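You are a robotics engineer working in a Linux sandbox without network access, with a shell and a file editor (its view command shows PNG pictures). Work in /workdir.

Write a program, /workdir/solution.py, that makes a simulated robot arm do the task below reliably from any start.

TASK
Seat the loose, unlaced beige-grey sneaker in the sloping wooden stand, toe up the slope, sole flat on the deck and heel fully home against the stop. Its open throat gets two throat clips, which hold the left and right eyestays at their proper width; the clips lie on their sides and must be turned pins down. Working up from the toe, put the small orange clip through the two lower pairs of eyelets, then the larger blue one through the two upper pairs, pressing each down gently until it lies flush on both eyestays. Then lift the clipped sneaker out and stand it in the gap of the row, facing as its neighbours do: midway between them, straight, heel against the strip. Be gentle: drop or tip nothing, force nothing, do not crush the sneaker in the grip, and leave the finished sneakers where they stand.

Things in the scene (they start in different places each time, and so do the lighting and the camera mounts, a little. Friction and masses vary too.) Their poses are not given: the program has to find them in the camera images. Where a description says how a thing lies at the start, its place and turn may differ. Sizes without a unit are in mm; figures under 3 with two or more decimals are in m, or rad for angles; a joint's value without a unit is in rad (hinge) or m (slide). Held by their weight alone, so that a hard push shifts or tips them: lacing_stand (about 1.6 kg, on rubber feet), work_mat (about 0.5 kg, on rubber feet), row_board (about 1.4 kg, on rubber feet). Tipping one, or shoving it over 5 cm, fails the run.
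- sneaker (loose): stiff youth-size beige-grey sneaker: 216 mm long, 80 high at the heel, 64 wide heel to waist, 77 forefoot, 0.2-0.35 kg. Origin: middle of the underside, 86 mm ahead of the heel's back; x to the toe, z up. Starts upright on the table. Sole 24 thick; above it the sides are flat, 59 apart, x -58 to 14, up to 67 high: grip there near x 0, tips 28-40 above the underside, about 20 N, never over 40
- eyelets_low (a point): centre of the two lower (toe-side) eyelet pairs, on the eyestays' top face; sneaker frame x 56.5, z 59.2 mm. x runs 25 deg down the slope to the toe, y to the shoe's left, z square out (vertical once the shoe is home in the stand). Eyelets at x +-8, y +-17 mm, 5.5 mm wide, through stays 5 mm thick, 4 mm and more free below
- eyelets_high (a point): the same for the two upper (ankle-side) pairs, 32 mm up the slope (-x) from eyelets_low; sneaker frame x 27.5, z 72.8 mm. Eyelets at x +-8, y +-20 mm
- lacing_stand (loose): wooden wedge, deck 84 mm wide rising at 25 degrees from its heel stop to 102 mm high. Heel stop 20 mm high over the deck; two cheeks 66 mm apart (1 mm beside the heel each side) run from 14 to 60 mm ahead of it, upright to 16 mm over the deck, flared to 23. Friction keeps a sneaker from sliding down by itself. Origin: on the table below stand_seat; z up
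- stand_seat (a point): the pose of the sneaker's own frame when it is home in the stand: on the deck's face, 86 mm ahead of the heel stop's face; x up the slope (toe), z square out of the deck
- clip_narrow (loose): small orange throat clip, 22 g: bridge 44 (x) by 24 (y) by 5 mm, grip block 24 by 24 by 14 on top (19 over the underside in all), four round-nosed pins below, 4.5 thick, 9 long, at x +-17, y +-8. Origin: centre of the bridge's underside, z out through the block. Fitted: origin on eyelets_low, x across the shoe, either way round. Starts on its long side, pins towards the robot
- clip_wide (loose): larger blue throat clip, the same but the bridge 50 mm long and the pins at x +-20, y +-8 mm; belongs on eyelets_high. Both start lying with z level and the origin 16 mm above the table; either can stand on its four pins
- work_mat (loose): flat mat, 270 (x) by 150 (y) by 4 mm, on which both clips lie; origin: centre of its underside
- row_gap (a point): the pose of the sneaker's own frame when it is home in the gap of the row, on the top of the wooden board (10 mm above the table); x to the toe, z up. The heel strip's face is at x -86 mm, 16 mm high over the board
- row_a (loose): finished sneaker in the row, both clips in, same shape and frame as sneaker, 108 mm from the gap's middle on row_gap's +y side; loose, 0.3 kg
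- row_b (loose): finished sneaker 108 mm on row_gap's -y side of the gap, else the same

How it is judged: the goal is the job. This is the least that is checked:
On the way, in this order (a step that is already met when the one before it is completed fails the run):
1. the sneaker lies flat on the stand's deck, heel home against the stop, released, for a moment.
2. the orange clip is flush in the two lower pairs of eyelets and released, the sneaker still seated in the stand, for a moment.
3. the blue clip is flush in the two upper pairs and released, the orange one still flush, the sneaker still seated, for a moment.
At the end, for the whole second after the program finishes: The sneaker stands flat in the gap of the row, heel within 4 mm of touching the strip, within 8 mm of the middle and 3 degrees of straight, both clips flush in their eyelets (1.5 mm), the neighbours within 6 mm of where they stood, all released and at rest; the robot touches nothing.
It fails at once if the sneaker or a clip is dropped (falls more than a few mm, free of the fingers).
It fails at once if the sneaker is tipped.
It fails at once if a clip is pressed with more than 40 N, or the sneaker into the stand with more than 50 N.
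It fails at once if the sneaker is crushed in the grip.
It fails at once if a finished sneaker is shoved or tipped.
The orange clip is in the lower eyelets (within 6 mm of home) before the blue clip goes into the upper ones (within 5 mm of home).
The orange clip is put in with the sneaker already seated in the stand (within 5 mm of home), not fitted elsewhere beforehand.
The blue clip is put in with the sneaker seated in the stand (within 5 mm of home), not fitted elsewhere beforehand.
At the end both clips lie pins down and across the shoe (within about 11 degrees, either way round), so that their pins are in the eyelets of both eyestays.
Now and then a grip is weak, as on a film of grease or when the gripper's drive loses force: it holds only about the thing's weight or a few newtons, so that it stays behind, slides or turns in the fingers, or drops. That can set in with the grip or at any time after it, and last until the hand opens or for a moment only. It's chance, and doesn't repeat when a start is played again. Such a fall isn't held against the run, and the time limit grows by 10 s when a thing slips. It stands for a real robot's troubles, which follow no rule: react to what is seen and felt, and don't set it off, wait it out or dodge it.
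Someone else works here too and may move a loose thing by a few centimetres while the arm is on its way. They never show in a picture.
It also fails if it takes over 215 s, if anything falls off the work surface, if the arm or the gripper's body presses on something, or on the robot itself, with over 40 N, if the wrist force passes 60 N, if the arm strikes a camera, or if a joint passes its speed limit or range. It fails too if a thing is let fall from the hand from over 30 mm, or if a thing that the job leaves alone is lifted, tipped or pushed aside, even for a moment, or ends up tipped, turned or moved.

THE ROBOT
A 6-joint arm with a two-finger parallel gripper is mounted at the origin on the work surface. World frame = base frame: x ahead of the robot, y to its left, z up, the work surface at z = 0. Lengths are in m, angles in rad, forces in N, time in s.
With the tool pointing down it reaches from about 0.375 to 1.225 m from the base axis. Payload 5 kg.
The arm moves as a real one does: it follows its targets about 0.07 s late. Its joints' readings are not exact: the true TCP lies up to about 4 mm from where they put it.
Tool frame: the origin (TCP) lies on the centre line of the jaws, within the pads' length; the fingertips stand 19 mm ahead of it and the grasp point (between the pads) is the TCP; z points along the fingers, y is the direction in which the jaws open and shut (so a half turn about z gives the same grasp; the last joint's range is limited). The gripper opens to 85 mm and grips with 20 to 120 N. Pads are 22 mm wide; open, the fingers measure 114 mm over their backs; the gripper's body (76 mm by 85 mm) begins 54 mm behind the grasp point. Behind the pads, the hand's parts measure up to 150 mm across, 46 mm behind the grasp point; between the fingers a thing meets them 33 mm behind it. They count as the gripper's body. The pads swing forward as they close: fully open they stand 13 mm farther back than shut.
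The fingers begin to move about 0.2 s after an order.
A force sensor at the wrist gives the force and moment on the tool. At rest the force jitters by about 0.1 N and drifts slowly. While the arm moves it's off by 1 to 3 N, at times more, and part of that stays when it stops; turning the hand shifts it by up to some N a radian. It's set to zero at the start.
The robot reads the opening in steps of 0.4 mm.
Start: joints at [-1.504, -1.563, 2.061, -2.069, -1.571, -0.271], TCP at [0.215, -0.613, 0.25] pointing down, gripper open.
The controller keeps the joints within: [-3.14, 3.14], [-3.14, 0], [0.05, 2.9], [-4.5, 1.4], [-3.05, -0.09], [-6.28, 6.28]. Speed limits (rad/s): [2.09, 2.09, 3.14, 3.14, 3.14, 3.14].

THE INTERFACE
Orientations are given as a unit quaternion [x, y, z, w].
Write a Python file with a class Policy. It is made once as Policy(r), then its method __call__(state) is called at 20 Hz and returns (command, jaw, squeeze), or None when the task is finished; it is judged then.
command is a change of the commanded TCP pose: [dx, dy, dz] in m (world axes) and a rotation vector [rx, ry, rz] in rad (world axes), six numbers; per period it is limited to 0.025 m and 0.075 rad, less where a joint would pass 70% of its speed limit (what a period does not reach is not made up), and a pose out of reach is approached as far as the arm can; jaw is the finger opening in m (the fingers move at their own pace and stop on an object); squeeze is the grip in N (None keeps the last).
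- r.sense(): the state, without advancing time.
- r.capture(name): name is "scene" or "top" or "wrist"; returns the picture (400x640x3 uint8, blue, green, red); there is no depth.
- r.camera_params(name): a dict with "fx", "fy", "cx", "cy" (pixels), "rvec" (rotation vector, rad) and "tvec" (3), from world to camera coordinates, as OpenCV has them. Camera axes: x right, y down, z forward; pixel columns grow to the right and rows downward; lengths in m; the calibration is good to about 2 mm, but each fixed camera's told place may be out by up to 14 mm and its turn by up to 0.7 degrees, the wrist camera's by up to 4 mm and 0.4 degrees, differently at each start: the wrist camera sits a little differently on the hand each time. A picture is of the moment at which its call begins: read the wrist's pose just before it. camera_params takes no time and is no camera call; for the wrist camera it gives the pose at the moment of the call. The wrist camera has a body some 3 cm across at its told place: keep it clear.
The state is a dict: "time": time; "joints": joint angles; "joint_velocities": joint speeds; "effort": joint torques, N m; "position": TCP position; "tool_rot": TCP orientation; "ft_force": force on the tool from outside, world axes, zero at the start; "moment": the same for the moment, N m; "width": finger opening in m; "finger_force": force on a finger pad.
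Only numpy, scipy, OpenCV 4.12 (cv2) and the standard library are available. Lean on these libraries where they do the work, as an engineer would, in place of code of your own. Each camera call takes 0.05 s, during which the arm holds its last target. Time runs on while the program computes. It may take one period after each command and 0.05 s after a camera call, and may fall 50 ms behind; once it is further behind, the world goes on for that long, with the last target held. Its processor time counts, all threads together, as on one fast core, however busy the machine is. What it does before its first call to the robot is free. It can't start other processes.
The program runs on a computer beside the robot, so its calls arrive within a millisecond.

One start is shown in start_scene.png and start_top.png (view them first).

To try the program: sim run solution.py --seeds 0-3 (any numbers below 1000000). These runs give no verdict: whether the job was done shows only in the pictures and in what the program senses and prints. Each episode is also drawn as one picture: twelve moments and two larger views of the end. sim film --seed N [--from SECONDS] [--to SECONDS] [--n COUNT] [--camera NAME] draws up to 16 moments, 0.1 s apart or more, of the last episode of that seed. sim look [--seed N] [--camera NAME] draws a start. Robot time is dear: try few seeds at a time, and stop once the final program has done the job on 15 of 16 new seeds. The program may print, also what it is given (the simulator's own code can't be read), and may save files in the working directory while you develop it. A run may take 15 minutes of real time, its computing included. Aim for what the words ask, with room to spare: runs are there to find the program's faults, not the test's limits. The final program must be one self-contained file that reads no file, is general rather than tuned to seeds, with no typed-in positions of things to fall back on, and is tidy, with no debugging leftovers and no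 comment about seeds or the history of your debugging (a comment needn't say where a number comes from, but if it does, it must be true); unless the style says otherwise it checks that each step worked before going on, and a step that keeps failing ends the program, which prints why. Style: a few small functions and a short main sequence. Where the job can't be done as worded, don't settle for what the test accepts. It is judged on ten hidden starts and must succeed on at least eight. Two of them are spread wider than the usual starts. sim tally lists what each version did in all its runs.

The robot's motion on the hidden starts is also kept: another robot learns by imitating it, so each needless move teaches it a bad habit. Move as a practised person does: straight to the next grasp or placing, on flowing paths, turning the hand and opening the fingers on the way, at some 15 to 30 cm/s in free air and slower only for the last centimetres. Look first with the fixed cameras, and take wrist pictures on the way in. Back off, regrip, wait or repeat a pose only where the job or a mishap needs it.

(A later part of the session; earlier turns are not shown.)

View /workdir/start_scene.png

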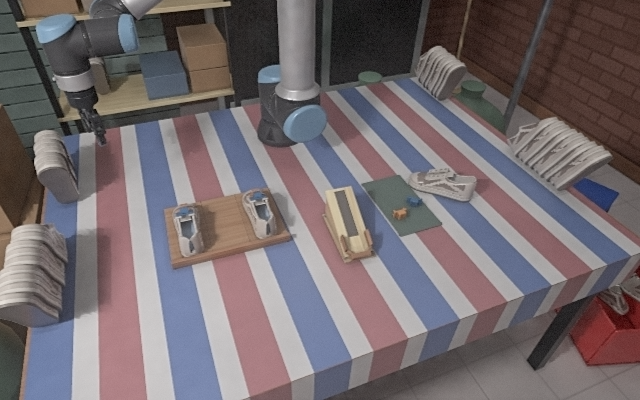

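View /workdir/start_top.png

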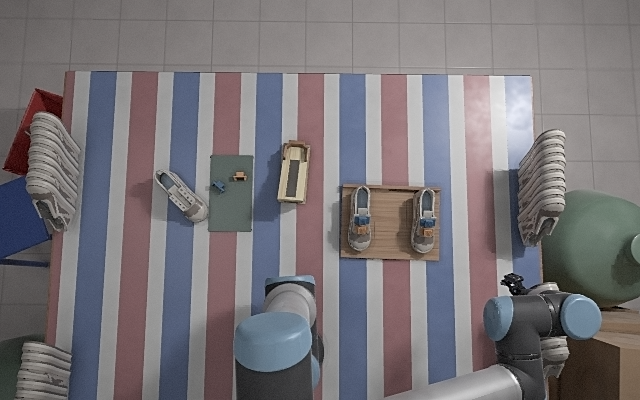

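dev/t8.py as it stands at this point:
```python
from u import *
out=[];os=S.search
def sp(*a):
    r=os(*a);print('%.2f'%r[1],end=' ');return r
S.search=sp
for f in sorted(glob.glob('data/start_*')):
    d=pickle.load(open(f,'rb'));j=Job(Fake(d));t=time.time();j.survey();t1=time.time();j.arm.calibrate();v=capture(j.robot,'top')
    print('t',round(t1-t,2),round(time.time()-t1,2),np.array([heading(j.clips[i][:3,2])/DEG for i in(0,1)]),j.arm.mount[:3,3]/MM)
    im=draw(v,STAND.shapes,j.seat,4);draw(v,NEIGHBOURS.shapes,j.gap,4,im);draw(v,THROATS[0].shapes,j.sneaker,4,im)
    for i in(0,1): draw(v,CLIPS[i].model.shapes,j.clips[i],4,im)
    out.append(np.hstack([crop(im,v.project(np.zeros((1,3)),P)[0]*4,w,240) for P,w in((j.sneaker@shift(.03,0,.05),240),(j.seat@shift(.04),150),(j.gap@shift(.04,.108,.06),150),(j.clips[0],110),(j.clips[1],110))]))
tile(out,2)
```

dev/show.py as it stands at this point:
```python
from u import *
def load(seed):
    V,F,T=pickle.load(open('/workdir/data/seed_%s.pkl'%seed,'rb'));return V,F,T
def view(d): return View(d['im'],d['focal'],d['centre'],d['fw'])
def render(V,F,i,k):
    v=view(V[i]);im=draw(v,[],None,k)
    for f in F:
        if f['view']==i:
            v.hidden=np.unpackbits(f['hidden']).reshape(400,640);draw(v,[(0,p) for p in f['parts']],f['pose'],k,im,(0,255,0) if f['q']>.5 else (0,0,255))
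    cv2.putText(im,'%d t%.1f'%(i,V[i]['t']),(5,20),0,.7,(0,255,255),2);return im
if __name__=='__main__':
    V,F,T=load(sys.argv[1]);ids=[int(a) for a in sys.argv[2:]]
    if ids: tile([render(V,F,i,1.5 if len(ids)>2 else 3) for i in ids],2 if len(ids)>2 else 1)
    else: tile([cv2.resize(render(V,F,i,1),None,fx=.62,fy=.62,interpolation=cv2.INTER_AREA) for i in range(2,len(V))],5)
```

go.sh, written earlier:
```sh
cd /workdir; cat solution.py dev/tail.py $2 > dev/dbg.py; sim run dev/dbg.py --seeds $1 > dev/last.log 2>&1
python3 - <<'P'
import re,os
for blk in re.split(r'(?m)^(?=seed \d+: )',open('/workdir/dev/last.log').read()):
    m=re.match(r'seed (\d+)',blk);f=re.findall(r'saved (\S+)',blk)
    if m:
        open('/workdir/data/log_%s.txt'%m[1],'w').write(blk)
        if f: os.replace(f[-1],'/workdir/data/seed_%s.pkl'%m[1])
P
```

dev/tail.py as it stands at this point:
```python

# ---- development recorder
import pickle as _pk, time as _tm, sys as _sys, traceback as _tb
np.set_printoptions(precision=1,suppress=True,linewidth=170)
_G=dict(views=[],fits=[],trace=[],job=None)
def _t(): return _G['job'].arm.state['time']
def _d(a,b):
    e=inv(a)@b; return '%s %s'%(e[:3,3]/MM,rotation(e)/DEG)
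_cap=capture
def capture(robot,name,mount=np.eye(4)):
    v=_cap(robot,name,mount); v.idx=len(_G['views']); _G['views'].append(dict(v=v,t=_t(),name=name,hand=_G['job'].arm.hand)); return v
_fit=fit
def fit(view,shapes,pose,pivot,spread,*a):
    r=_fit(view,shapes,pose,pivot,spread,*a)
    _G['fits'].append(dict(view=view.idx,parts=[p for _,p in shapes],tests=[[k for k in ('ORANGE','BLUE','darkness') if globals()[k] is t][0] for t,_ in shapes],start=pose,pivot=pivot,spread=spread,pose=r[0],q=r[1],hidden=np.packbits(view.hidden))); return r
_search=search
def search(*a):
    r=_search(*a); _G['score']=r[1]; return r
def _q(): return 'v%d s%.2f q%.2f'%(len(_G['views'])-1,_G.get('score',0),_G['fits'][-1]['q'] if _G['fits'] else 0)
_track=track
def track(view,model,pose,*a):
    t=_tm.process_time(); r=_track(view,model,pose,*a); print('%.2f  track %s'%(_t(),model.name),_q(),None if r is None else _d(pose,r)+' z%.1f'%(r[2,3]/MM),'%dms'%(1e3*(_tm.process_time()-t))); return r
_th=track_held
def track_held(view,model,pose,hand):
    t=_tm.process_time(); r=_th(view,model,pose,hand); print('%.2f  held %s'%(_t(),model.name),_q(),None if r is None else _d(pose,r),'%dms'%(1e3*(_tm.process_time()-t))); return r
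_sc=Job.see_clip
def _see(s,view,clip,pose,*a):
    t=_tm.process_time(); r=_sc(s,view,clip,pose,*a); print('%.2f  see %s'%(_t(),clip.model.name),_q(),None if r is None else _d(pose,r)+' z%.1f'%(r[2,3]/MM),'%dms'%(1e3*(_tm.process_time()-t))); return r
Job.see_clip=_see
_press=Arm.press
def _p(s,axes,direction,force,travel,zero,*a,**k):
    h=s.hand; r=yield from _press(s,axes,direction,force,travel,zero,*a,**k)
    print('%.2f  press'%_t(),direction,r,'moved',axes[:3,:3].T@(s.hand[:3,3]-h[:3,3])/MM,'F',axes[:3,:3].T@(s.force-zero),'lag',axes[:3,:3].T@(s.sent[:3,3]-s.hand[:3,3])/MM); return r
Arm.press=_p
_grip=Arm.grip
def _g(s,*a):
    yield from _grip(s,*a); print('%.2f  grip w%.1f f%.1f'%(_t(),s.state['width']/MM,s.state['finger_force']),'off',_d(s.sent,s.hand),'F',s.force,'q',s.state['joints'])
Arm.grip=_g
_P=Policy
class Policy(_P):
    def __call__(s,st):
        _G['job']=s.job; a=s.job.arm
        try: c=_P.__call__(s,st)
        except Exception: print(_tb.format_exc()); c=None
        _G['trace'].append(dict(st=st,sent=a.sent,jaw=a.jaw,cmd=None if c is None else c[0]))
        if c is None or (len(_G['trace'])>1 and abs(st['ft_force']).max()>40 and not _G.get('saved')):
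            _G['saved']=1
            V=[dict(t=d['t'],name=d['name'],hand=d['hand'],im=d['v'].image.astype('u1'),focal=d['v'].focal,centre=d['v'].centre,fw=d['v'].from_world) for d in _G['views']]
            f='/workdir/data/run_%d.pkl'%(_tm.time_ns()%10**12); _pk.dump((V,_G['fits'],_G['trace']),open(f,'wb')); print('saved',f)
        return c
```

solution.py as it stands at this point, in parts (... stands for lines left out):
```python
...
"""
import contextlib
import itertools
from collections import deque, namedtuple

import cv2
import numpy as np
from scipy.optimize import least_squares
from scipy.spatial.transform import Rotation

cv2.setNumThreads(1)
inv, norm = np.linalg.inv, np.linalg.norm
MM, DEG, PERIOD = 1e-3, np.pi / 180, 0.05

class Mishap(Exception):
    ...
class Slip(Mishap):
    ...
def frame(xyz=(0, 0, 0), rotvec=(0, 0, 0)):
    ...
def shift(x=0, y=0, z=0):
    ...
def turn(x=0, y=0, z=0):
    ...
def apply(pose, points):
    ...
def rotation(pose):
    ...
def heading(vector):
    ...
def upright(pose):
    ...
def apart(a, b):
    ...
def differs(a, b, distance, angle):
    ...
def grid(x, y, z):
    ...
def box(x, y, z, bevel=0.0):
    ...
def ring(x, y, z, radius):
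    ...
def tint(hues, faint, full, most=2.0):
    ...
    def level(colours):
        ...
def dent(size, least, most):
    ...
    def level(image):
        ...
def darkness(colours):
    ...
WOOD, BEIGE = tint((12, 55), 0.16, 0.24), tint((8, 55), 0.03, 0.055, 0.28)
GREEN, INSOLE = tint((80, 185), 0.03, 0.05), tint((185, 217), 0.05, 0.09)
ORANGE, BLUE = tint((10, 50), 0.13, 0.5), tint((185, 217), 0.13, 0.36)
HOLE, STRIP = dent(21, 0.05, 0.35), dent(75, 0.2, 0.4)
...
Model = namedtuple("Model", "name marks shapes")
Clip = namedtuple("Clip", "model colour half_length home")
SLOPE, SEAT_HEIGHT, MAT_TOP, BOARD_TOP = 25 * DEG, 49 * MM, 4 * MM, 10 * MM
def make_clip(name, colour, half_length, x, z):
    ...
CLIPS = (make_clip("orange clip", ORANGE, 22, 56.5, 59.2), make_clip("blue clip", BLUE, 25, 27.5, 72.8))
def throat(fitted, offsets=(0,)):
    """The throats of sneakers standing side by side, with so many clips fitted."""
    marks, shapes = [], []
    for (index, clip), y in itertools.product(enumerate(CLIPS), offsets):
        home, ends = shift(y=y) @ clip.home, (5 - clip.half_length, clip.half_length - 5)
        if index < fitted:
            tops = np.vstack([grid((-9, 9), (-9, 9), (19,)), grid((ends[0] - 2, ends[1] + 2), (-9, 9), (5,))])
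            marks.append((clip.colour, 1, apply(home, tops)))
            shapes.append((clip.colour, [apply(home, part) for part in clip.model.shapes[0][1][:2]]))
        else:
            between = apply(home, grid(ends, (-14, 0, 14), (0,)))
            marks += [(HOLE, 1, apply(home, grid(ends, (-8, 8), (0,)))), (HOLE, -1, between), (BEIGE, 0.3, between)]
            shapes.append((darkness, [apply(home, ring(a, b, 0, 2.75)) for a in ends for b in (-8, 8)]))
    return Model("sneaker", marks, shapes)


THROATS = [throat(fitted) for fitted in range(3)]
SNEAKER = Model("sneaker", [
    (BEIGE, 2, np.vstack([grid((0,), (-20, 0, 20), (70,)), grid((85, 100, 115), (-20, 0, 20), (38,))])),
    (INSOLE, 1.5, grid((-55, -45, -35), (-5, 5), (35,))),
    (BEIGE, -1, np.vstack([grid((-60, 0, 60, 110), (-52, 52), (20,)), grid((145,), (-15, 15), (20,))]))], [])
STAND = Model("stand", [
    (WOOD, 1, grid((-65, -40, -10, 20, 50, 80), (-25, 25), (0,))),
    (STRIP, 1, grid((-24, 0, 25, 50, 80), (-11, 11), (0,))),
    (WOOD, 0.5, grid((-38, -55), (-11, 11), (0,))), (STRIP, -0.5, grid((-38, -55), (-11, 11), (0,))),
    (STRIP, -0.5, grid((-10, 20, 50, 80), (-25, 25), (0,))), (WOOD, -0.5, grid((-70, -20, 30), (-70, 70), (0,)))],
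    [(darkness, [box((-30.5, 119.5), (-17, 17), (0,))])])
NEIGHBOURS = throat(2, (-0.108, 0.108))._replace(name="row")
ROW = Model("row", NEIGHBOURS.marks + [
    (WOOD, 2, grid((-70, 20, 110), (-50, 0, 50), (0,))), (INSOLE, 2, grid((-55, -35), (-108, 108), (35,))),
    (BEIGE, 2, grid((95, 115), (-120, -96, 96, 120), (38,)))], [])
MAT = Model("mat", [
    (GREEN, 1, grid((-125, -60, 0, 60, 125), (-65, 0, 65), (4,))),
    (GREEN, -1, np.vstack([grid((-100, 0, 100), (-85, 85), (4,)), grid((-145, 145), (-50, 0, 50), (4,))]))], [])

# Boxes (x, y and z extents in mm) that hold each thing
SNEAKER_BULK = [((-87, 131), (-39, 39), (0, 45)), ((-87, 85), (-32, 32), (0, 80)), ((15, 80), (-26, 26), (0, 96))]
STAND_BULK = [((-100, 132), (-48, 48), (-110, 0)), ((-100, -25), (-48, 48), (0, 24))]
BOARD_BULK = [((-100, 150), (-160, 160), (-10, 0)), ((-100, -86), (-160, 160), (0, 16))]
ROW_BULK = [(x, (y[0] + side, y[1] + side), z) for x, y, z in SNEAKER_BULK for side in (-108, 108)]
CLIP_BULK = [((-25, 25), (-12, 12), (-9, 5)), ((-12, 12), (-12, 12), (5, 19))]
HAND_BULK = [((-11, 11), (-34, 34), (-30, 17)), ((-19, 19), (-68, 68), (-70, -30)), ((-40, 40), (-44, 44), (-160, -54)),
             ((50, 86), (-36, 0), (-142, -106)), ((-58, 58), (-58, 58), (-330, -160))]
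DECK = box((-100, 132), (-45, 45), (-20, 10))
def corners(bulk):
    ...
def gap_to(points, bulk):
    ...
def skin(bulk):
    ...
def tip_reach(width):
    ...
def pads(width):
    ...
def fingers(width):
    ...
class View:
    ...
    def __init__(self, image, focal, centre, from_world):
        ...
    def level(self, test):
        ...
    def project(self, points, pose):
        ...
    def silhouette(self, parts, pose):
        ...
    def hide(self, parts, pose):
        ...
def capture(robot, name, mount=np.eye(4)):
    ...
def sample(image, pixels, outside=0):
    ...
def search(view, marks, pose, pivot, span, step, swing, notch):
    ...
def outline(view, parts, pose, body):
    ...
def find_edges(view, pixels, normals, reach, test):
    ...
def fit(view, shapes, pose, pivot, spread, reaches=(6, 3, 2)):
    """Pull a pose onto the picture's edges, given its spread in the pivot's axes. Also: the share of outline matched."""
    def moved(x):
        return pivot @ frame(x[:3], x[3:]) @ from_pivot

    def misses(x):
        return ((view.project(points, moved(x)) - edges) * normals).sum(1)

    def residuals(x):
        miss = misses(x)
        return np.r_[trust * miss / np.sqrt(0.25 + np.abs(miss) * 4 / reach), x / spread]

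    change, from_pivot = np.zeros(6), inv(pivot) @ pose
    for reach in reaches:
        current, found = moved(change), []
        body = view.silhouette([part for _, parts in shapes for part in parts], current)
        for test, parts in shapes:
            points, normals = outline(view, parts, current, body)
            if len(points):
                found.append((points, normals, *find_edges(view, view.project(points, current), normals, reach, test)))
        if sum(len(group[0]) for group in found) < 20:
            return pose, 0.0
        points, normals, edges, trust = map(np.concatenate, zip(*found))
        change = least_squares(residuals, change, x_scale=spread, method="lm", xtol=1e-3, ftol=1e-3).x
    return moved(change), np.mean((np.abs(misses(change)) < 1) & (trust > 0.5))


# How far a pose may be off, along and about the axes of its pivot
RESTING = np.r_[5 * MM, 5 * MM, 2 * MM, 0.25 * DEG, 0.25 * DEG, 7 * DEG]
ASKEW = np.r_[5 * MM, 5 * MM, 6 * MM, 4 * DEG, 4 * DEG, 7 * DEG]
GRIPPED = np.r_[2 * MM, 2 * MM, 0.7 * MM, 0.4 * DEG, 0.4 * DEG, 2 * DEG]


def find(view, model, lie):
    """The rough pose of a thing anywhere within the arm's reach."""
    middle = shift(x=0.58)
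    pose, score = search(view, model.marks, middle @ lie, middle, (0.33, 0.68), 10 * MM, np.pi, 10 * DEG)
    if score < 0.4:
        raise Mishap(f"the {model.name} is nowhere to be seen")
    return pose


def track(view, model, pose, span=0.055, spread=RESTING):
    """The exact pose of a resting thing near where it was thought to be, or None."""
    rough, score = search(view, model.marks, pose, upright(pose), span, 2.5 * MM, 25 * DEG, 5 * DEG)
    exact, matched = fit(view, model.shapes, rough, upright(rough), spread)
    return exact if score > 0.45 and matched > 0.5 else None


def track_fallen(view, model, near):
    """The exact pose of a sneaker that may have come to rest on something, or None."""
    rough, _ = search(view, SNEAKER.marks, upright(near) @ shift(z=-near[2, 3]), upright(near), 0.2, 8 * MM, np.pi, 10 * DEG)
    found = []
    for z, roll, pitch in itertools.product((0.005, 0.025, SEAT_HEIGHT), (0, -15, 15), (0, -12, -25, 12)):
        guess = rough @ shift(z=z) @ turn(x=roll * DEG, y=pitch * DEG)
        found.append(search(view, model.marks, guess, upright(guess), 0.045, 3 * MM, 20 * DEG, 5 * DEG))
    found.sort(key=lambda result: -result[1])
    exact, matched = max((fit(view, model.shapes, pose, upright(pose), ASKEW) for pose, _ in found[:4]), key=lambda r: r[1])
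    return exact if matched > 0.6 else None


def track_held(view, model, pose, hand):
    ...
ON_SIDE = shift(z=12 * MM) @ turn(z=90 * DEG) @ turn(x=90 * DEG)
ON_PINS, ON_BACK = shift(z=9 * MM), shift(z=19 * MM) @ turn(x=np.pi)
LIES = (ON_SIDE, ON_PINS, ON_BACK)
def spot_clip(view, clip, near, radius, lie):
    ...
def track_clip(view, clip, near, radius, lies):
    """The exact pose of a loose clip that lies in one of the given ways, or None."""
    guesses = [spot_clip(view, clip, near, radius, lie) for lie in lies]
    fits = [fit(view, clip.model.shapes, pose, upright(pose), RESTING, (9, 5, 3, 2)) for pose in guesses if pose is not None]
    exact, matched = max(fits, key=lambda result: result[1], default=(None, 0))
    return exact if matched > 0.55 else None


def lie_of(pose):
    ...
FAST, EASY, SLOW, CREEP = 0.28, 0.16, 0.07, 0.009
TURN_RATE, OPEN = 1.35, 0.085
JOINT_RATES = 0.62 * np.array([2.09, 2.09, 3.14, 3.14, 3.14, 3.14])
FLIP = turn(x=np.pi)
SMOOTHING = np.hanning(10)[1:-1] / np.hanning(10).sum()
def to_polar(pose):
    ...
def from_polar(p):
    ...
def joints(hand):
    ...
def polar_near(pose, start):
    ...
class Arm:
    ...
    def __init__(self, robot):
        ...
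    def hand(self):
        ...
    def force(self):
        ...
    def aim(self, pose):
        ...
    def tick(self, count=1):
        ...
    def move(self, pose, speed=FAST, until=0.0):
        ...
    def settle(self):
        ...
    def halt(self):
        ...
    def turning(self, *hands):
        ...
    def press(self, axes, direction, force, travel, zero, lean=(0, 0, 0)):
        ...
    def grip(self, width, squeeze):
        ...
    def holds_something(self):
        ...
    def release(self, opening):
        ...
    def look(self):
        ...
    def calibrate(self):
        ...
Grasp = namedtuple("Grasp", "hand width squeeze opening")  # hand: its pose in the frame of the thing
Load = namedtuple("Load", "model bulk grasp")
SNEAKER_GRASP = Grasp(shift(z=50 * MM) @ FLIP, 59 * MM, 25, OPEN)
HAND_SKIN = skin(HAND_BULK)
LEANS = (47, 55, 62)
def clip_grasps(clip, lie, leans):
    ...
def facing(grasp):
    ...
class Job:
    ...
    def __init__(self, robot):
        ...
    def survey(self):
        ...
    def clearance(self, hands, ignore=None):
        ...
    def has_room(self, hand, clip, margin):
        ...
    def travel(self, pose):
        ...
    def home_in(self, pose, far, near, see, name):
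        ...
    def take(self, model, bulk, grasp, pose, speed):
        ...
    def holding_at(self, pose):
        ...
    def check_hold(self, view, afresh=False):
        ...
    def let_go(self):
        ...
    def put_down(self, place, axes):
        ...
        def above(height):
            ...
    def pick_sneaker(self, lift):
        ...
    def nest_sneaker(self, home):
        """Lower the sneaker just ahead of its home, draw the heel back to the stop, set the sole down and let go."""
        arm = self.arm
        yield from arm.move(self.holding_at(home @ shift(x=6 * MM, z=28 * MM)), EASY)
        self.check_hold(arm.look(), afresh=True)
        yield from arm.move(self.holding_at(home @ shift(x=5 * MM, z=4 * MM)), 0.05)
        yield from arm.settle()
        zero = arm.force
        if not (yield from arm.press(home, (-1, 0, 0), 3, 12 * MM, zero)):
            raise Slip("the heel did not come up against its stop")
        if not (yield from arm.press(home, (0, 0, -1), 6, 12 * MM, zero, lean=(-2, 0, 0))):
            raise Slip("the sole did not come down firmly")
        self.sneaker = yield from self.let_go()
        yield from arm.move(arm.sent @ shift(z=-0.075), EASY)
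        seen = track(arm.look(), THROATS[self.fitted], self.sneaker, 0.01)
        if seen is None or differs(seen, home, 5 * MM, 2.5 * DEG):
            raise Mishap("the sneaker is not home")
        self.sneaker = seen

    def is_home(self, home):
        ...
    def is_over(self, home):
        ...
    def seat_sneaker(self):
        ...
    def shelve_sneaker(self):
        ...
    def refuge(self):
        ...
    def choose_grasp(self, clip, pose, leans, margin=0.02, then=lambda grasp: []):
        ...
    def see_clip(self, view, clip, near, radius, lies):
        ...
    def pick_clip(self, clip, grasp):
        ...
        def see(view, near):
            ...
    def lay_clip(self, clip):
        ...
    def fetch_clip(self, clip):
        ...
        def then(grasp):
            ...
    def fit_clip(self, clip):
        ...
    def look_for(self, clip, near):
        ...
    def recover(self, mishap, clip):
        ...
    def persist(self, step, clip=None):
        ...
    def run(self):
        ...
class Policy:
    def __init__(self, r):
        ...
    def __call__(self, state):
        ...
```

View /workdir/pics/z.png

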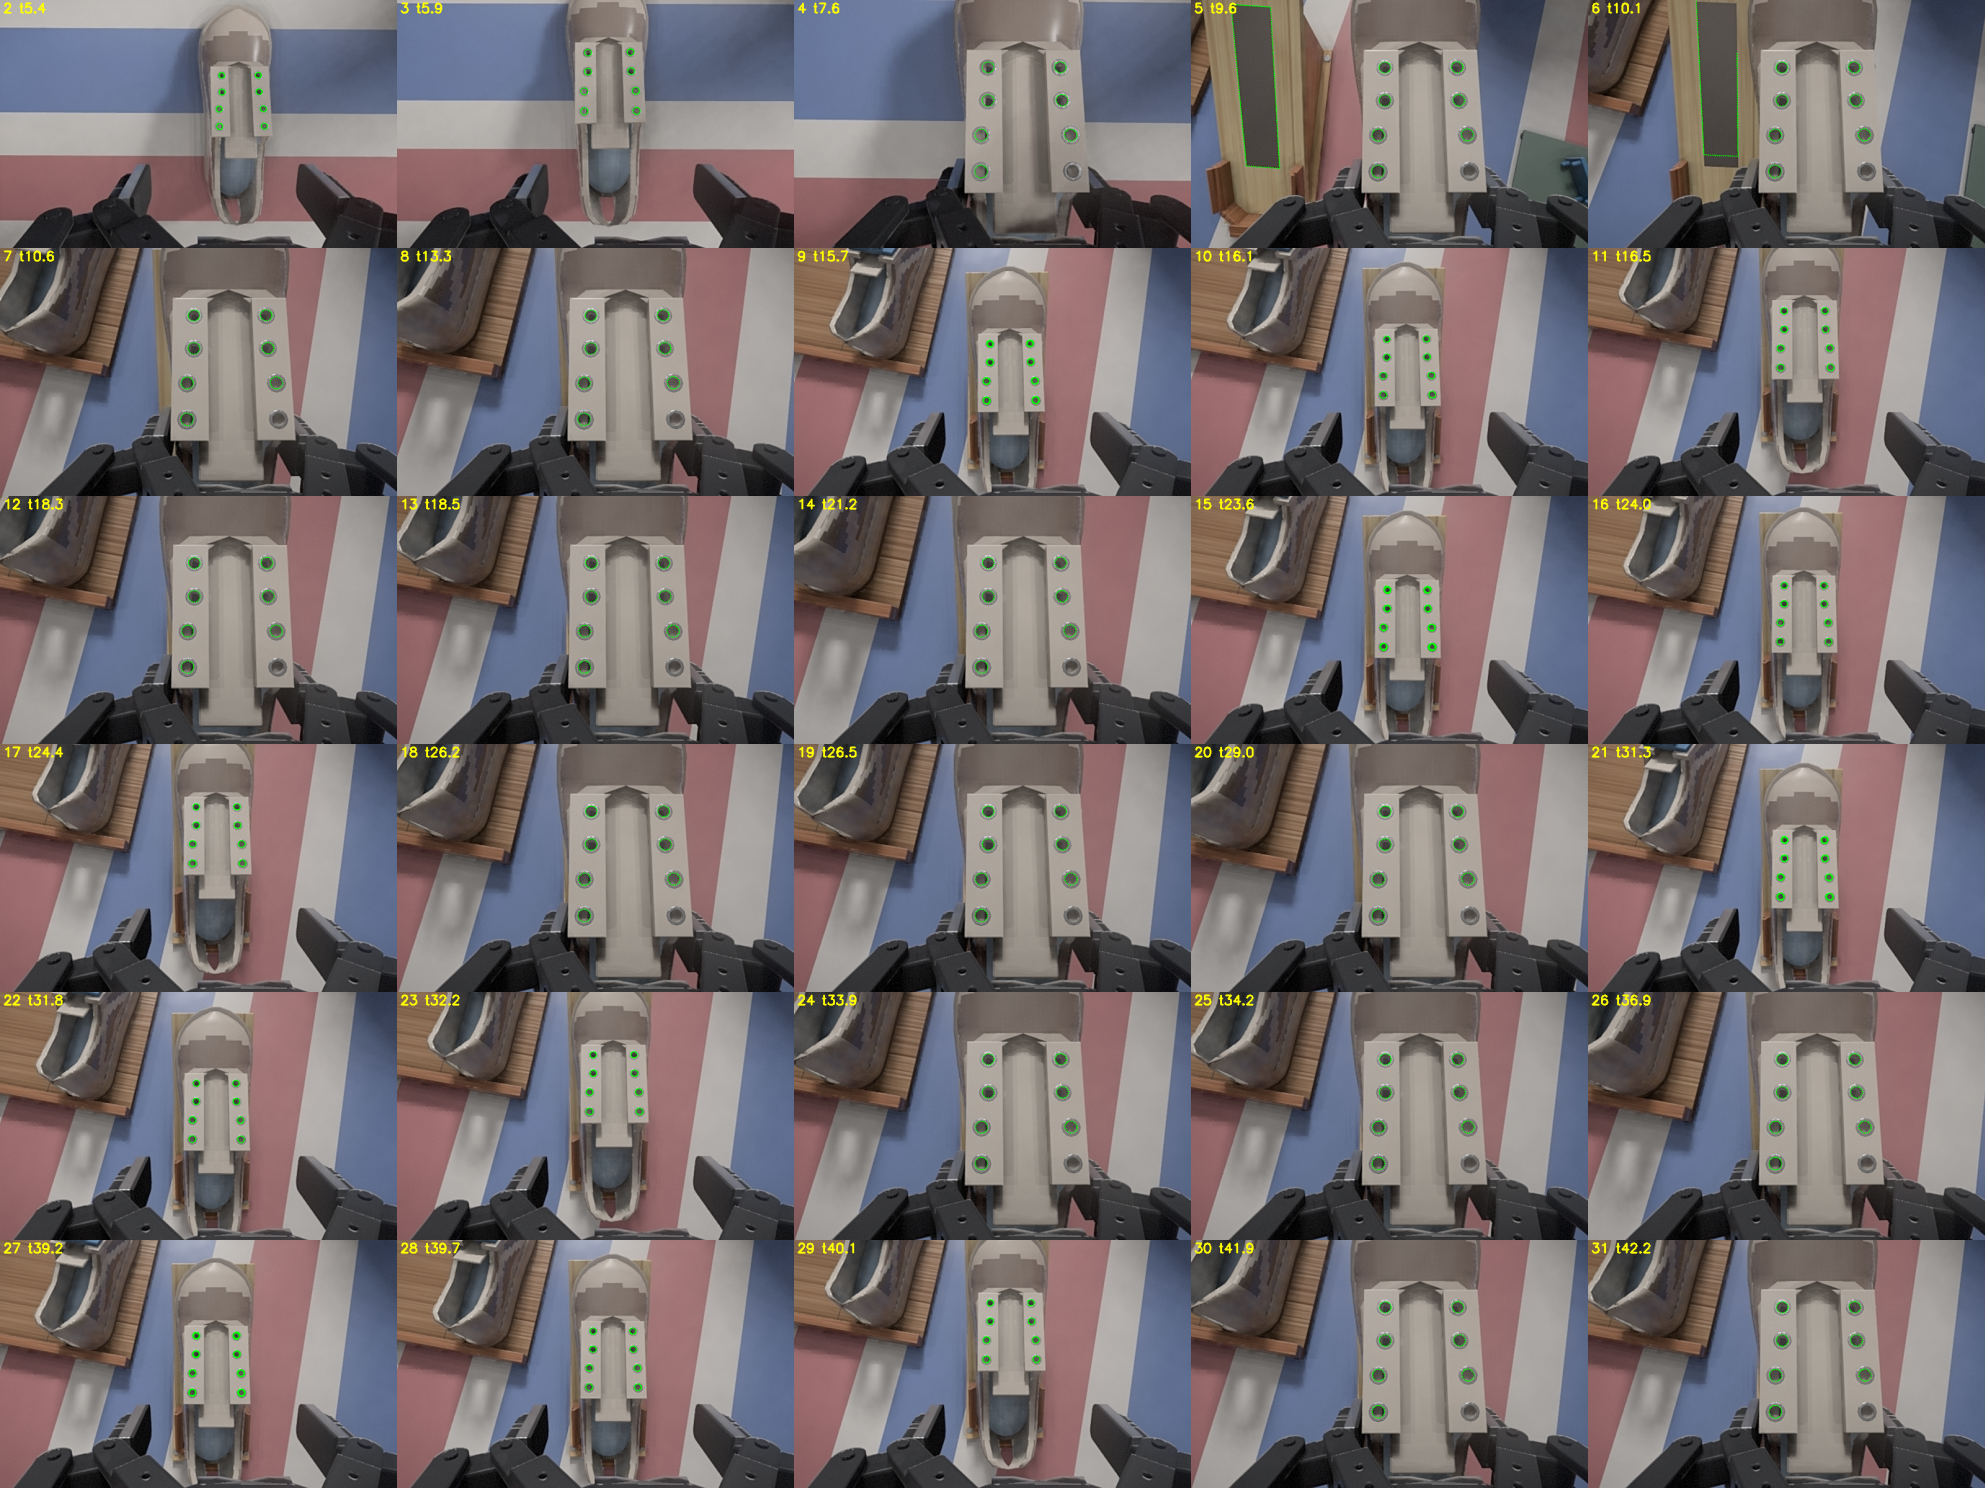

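```bash
cd /workdir; python3 - <<'E'
s=open('/workdir/solution.py').read()
s=s.replace("from scipy.optimize","from scipy.linalg import eigvalsh\nfrom scipy.optimize")
s=s.replace('''    return moved(change), np.mean((np.abs(misses(change)) < 1) & (trust > 0.5))
''','''    hits = normals[(np.abs(misses(change)) < 1) & (trust > 0.5)]
    return moved(change), eigvalsh(hits.T @ hits, normals.T @ normals + np.eye(2))[0]
''')
s=s.replace('''    """Pull a pose onto the picture's edges, given its spread in the pivot's axes. Also: the share of outline matched."""''','''    """Pull a pose onto the picture's edges, given its spread in the pivot's axes.

    Returns it with the share of the outline that is matched, in the direction where that is least.
    """''')
s=s.replace("SNEAKER_BULK = [((-87, 131), (-39, 39), (0, 45)), ((-87, 85), (-32, 32), (0, 80)), ((15, 80), (-26, 26), (0, 96))]",
"SNEAKER_BULK = [((-87, 131), (-39, 39), (0, 36)), ((-87, 45), (-30, 30), (0, 80)), ((45, 85), (-28, 28), (0, 62)),\n                ((20, 76), (-18, 18), (0, 95))]")
s=s.replace('''    exact, matched = fit(view, model.shapes, rough, upright(rough), spread)
    return exact if score''','''    exact, matched = best_fit(view, model, [pose, rough], RESTING)
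    return exact if score''').replace("span=0.055, spread=RESTING","span=0.055")
s=s.replace('''def find(view''','''def best_fit(view, model, guesses, spread, reaches=(6, 3, 2)):
    fits = [fit(view, model.shapes, pose, upright(pose), spread, reaches) for pose in guesses if pose is not None]
    return max(fits, key=lambda result: result[1], default=(None, 0))


def find(view''')
s=s.replace('''    fits = [fit(view, clip.model.shapes, pose, upright(pose), RESTING, (9, 5, 3, 2)) for pose in guesses if pose is not None]
    exact, matched = max(fits, key=lambda result: result[1], default=(None, 0))
    return exact if matched > 0.55''','''    exact, matched = best_fit(view, clip.model, guesses, RESTING, (9, 5, 3, 2))
    return exact if matched > 0.5''')
s=s.replace('''    found.sort(key=lambda result: -result[1])
    exact, matched = max((fit(view, model.shapes, pose, upright(pose), ASKEW) for pose, _ in found[:4]), key=lambda r: r[1])
    return exact if matched > 0.6 else None
''','''    guesses = [pose for pose, _ in sorted(found, key=lambda result: -result[1])[:4]]
    exact, matched = best_fit(view, model, guesses, ASKEW)
    for pitch in (0, -SLOPE):
        flat = upright(exact) @ turn(z=heading(exact[:3, 0])) @ turn(y=pitch)
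        if not differs(flat, exact, 1, 4 * DEG):
            exact, matched = best_fit(view, model, [flat], RESTING)
    return exact if matched > 0.5 else None
''')
s=s.replace('''    (WOOD, 0.5, grid((-38, -55), (-11, 11), (0,))), (STRIP, -0.5, grid((-38, -55), (-11, 11), (0,))),
''','''    (STRIP, 0.5, grid((-27,), (-11, 0, 11), (0,))), (STRIP, -0.5, grid((-35, -45), (-11, 0, 11), (0,))),
''').replace("(-1, 0, 0), 3, 12 * MM","(-1, 0, 0), 3, 15 * MM")
open('/workdir/solution.py','w').write(s)
t=open('/workdir/dev/tail.py').read()
t=t.replace("_G['fits'][-1]['q'] if _G['fits'] else 0)","max([f['q'] for f in _G['fits'][_G.get('n',0):]]+[0]))").replace("t=_tm.process_time();","t=_tm.process_time(); _G['n']=len(_G['fits']);")
open('/workdir/dev/tail.py','w').write(t)
E
python3 dev/t8.py | awk '{print $1,$2,$3,$4,$6}' | tr '\n' ';'; time bash dev/go.sh 1; cat dev/last.log; python3 dev/show.py 1
```

View /workdir/pics/z.png

```text
0.69 0.80 0.97 0.93 ;seed 1: ran (62.93 s, 0.98 s of it while the program computed)
  peaks (forces smoothed over 0.04 s; joint_speed as a share of its limit): {'wrist_N': 23.27, 'joint_speed': 0.46}
  printed:
    5.42  track sneaker v2 s1.00 q0.90 [14.5  6.5  0. ] [0. 0. 1.] z0.0 43ms
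    5.87  track sneaker v3 s1.00 q0.88 [ 0.3 -0.1  0.3] [ 0. -0. -0.] z0.3 39ms
    7.12  grip w58.8 f28.7 off [-0.1 -0.1 -0.1] [ 0. -0.  0.] F [-0.4 -0.   2. ] q [ 0.6 -1.4  2.3 -2.5 -1.6  2.1]
    7.62  held sneaker v4 s0.91 q0.54 None 35ms
    7.6 s: the sneaker has slipped in the fingers; trying again
    7.87  held sneaker v5 s0.92 q0.55 None 42ms
    9.37  press (0, 0, -1) True moved [-0.1  0.2 -3.2] F [ 3.9 -3.3 16.8] lag [ 0.1 -0.3 -0.8]
    11.18  track sneaker v7 s1.00 q0.91 [-0.1 -0.  -0.3] [ 0.  -0.  -0.1] z0.3 35ms
    11.58  track sneaker v8 s1.00 q0.90 [ 0.  0. -0.] [ 0.  -0.   0.1] z0.2 43ms
    12.83  grip w58.8 f28.9 off [-0.1 -0.1 -0.1] [ 0. -0. -0.] F [-0.3  0.1  1.6] q [ 0.6 -1.4  2.3 -2.5 -1.6  2.1]
    13.33  held sneaker v9 s1.00 q0.85 [ 0.3 -0.   0.1] [ 0. -0. -0.] 11ms
    15.33  held sneaker v10 s1.00 q0.90 [ 0.3 -0.2 -0.3] [-0.1 -0.1  0.1] 7ms
    15.33  track stand v10 s0.97 q0.98 [-2.8 17.9  2.2] [-0.4  0.1 -0.6] z49.8 43ms
    15.73  held sneaker v11 s0.97 q0.89 [ 0.3 -0.2 -0.2] [-0.1 -0.1  0.1] 8ms
    15.73  track stand v11 s0.89 q0.98 [-0.2 -0.1 -0.1] [-0.   0.1  0.2] z49.7 43ms
    16.23  held sneaker v12 s0.89 q0.91 [ 0.4 -0.2 -0.3] [-0.1 -0.2  0.1] 7ms
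    17.68  press (-1, 0, 0) True moved [-3.9 -0.   0. ] F [ 3.8 -0.4  0.8] lag [-0.7  0.1  0.2]
    18.23  press (0, 0, -1) True moved [-0.2  0.  -3.4] F [ 8.6 -1.6  7.3] lag [-0.1  0.  -0.2]
    19.08  track sneaker v13 s1.00 q0.86 [ 0.3 -0.3 -1.1] [0.1 0.1 0.1] z49.6 35ms
    20.53  see orange clip v14 s1.00 q0.75 [-15.2  -0.5   8.3] [ 0.  13.6  0. ] z15.5 51ms
    21.03  see orange clip v15 s1.00 q0.74 [-0.1 -0.8 -0.6] [ 0.  -0.1 -0. ] z14.7 47ms
    22.23  grip w22.5 f40.3 off [-0.  -0.  -0.2] [ 0. -0.  0.] F [-0.4  1.   2.6] q [ 0.1 -1.   1.8 -1.6 -1.6  3.1]
    22.48  held orange clip v16 s1.00 q0.69 [ 0.   0.2 -0.2] [ 1.1 -0.   0. ] 7ms
    22.7 s: the grip has given way; trying again
    22.88  held orange clip v17 s1.00 q0.61 [-0.  -3.7  0. ] [-2.3  0.2  0.1] 12ms
    24.73  press (0, 0, -1) True moved [ 0.1  0.  -5.9] F [1.6 0.1 4.3] lag [-0.  -0.  -0.6]
    26.23  see orange clip v18 s1.00 q0.76 [ 8.6 -0.3 28.1] [-100.4 -100.1   42.2] z15.5 126ms
    26.50  see orange clip v19 s1.00 q0.80 [-0.1  0.   0.1] [0.  0.2 0. ] z15.5 45ms
    27.00  see orange clip v20 s1.00 q0.81 [ 0.1 -0.7 -0.4] [ 0.  -0.1 -0. ] z14.8 47ms
    28.20  grip w22.5 f40.2 off [ 0.  -0.  -0.2] [ 0. -0. -0.] F [-0.5  0.9  2.9] q [ 0.1 -1.   1.8 -1.6 -1.5  3.2]
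    28.45  held orange clip v21 s1.00 q0.66 [-0.   0.2 -0.1] [-0. -0. -0.] 8ms
    31.05  held orange clip v22 s1.00 q0.78 [ 0.2 -0.1  0.3] [ 0.  -0.1 -0.1] 3ms
    31.05  track sneaker v22 s0.90 q0.79 [ 0.3  0.2 -0.8] [-0.1  0.1 -0.3] z49.0 39ms
    31.30  held orange clip v23 s0.90 q0.68 [0.3 0.1 0.5] [-0.6 -0.1 -0. ] 7ms
    31.30  track sneaker v23 s0.90 q0.91 [-0.4 -0.   0.5] [-0.   0.1 -0. ] z49.3 35ms
    33.55  press (0, 0, -1) True moved [  0.   -0.1 -11.3] F [-1.2 -1.7  8.6] lag [ 0.   0.1 -0.6]
    33.55  held orange clip v24 s0.52 q0.46 [ 0.2 -0.5  0.3] [-0.5 -0.   0. ] 27ms
    36.15  see blue clip v26 s0.52 q0.92 [  3.2  -1.  -18.8] [ 0.  -0.1  0. ] z15.0 51ms
    36.75  see blue clip v27 s0.52 q0.81 [-0.3 -0.6 -2.1] [ 0.  -0.8  0. ] z14.4 48ms
    38.00  grip w22.9 f41.3 off [-0.1  0.  -0.1] [-0. -0.  0.] F [-4.   3.7  2.7] q [ 0.5 -1.3  2.5 -2.8 -2.3 -1.5]
    38.30  held blue clip v28 s0.26 q0.08 None 27ms
    38.3 s: the blue clip has slipped in the fingers; trying again
    38.55  held blue clip v29 s0.18 q0.00 None 27ms
    40.30  press (0, 0, -1) True moved [ 0.1  0.  -6.7] F [-9.7  2.5 17.8] lag [-0.1  0.  -0.7]
    41.80  see blue clip v30 s0.18 q0.78 [-12.6   0.4  27.2] [-99.5  99.  -42.5] z14.6 139ms
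    42.08  see blue clip v31 s0.18 q0.84 [-0.1 -0.4 -0.5] [ 0.   0.7 -0. ] z14.2 49ms
    42.58  see blue clip v32 s0.18 q0.87 [0.2 0.2 0.2] [ 0.  -0.3  0. ] z14.4 47ms
    43.77  grip w22.5 f41.5 off [-0.1  0.  -0.1] [-0. -0.  0.] F [-4.1  3.6  2.2] q [ 0.5 -1.3  2.5 -2.8 -2.3 -1.5]
    44.02  held blue clip v33 s0.23 q0.00 None 32ms
    44.0 s: the blue clip has slipped in the fingers; trying again
    44.27  held blue clip v34 s0.19 q0.00 None 31ms
    45.98  press (0, 0, -1) True moved [ 0.   0.  -6.5] F [-1.8  1.1  5.7] lag [ 0.  -0.  -0.6]
    47.48  see blue clip v35 s0.19 q0.73 [-12.8   0.3  27.7] [-99.5  99.3 -42.9] z14.4 127ms
    47.74  see blue clip v36 s0.19 q0.80 [-0.1 -0.2 -0.2] [ 0.   0.1 -0. ] z14.2 50ms
    48.24  see blue clip v37 s0.19 q0.86 [0.2 0.3 0.2] [-0.  -0.3  0. ] z14.5 50ms
    49.44  grip w22.5 f41.5 off [-0.1  0.  -0.1] [-0. -0.  0.] F [-4.   3.5  2.3] q [ 0.5 -1.3  2.5 -2.8 -2.3 -1.5]
    49.74  held blue clip v38 s0.23 q0.00 None 23ms
    49.7 s: the blue clip has slipped in the fingers; trying again
    49.99  held blue clip v39 s0.17 q0.00 None 27ms
    51.69  press (0, 0, -1) True moved [ 0.   0.  -6.5] F [-2.6  0.9  6.3] lag [ 0.   0.  -0.6]
    53.19  see blue clip v40 s0.17 q0.83 [-12.8   0.4  27.4] [-99.6  98.9 -42.4] z14.7 123ms
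    53.45  see blue clip v41 s0.17 q0.87 [-0.  -0.2 -0.2] [-0.   0.6  0. ] z14.5 51ms
    53.95  see blue clip v42 s0.17 q0.86 [ 0.1 -0.1 -0.1] [ 0.   0.1 -0. ] z14.4 50ms
    55.15  grip w22.5 f41.5 off [-0.1  0.  -0.1] [-0. -0.  0.] F [-3.7  3.3  1.7] q [ 0.5 -1.3  2.5 -2.8 -2.3 -1.5]
    55.40  held blue clip v43 s0.23 q0.00 None 23ms
    55.4 s: the blue clip has slipped in the fingers; trying again
    55.65  held blue clip v44 s0.18 q0.00 None 30ms
    57.40  press (0, 0, -1) True moved [ 0.1  0.  -6.6] F [-7.2  1.9 13.5] lag [-0.  -0.  -0.7]
    58.90  see blue clip v45 s0.18 q0.84 [-12.7   0.2  26.8] [-99.6  98.9 -42.3] z14.9 131ms
    59.17  see blue clip v46 s0.18 q0.73 [-0.2 -0.9 -1. ] [0.  0.6 0. ] z14.1 53ms
    59.67  see blue clip v47 s0.18 q0.81 [0.3 0.3 0.1] [ 0.  -0.3  0. ] z14.4 51ms
    60.88  grip w22.9 f41.4 off [-0.1  0.  -0.1] [-0. -0.  0.] F [-3.9  3.5  2.1] q [ 0.5 -1.3  2.5 -2.8 -2.3 -1.5]
    61.12  held blue clip v48 s0.28 q0.29 None 30ms
    Giving up: the blue clip has slipped in the fingers
    saved /workdir/data/run_183669808812.pkl
seed 1 drawn, picture: /workdir/pics/film_20_1.png
1 run
Traceback (most recent call last):
  File "/workdir/dev/t8.py", line 8, in <module>
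    print('t',round(t1-t,2),round(time.time()-t1,2),np.array([heading(j.clips[i][:3,2])/DEG for i in(0,1)]),j.arm.mount[:3,3]/MM)
                                                                      ~~~~~~~^^^
KeyError: 0

real	1m34.516s
user	0m0.052s
sys	0m0.020s
```

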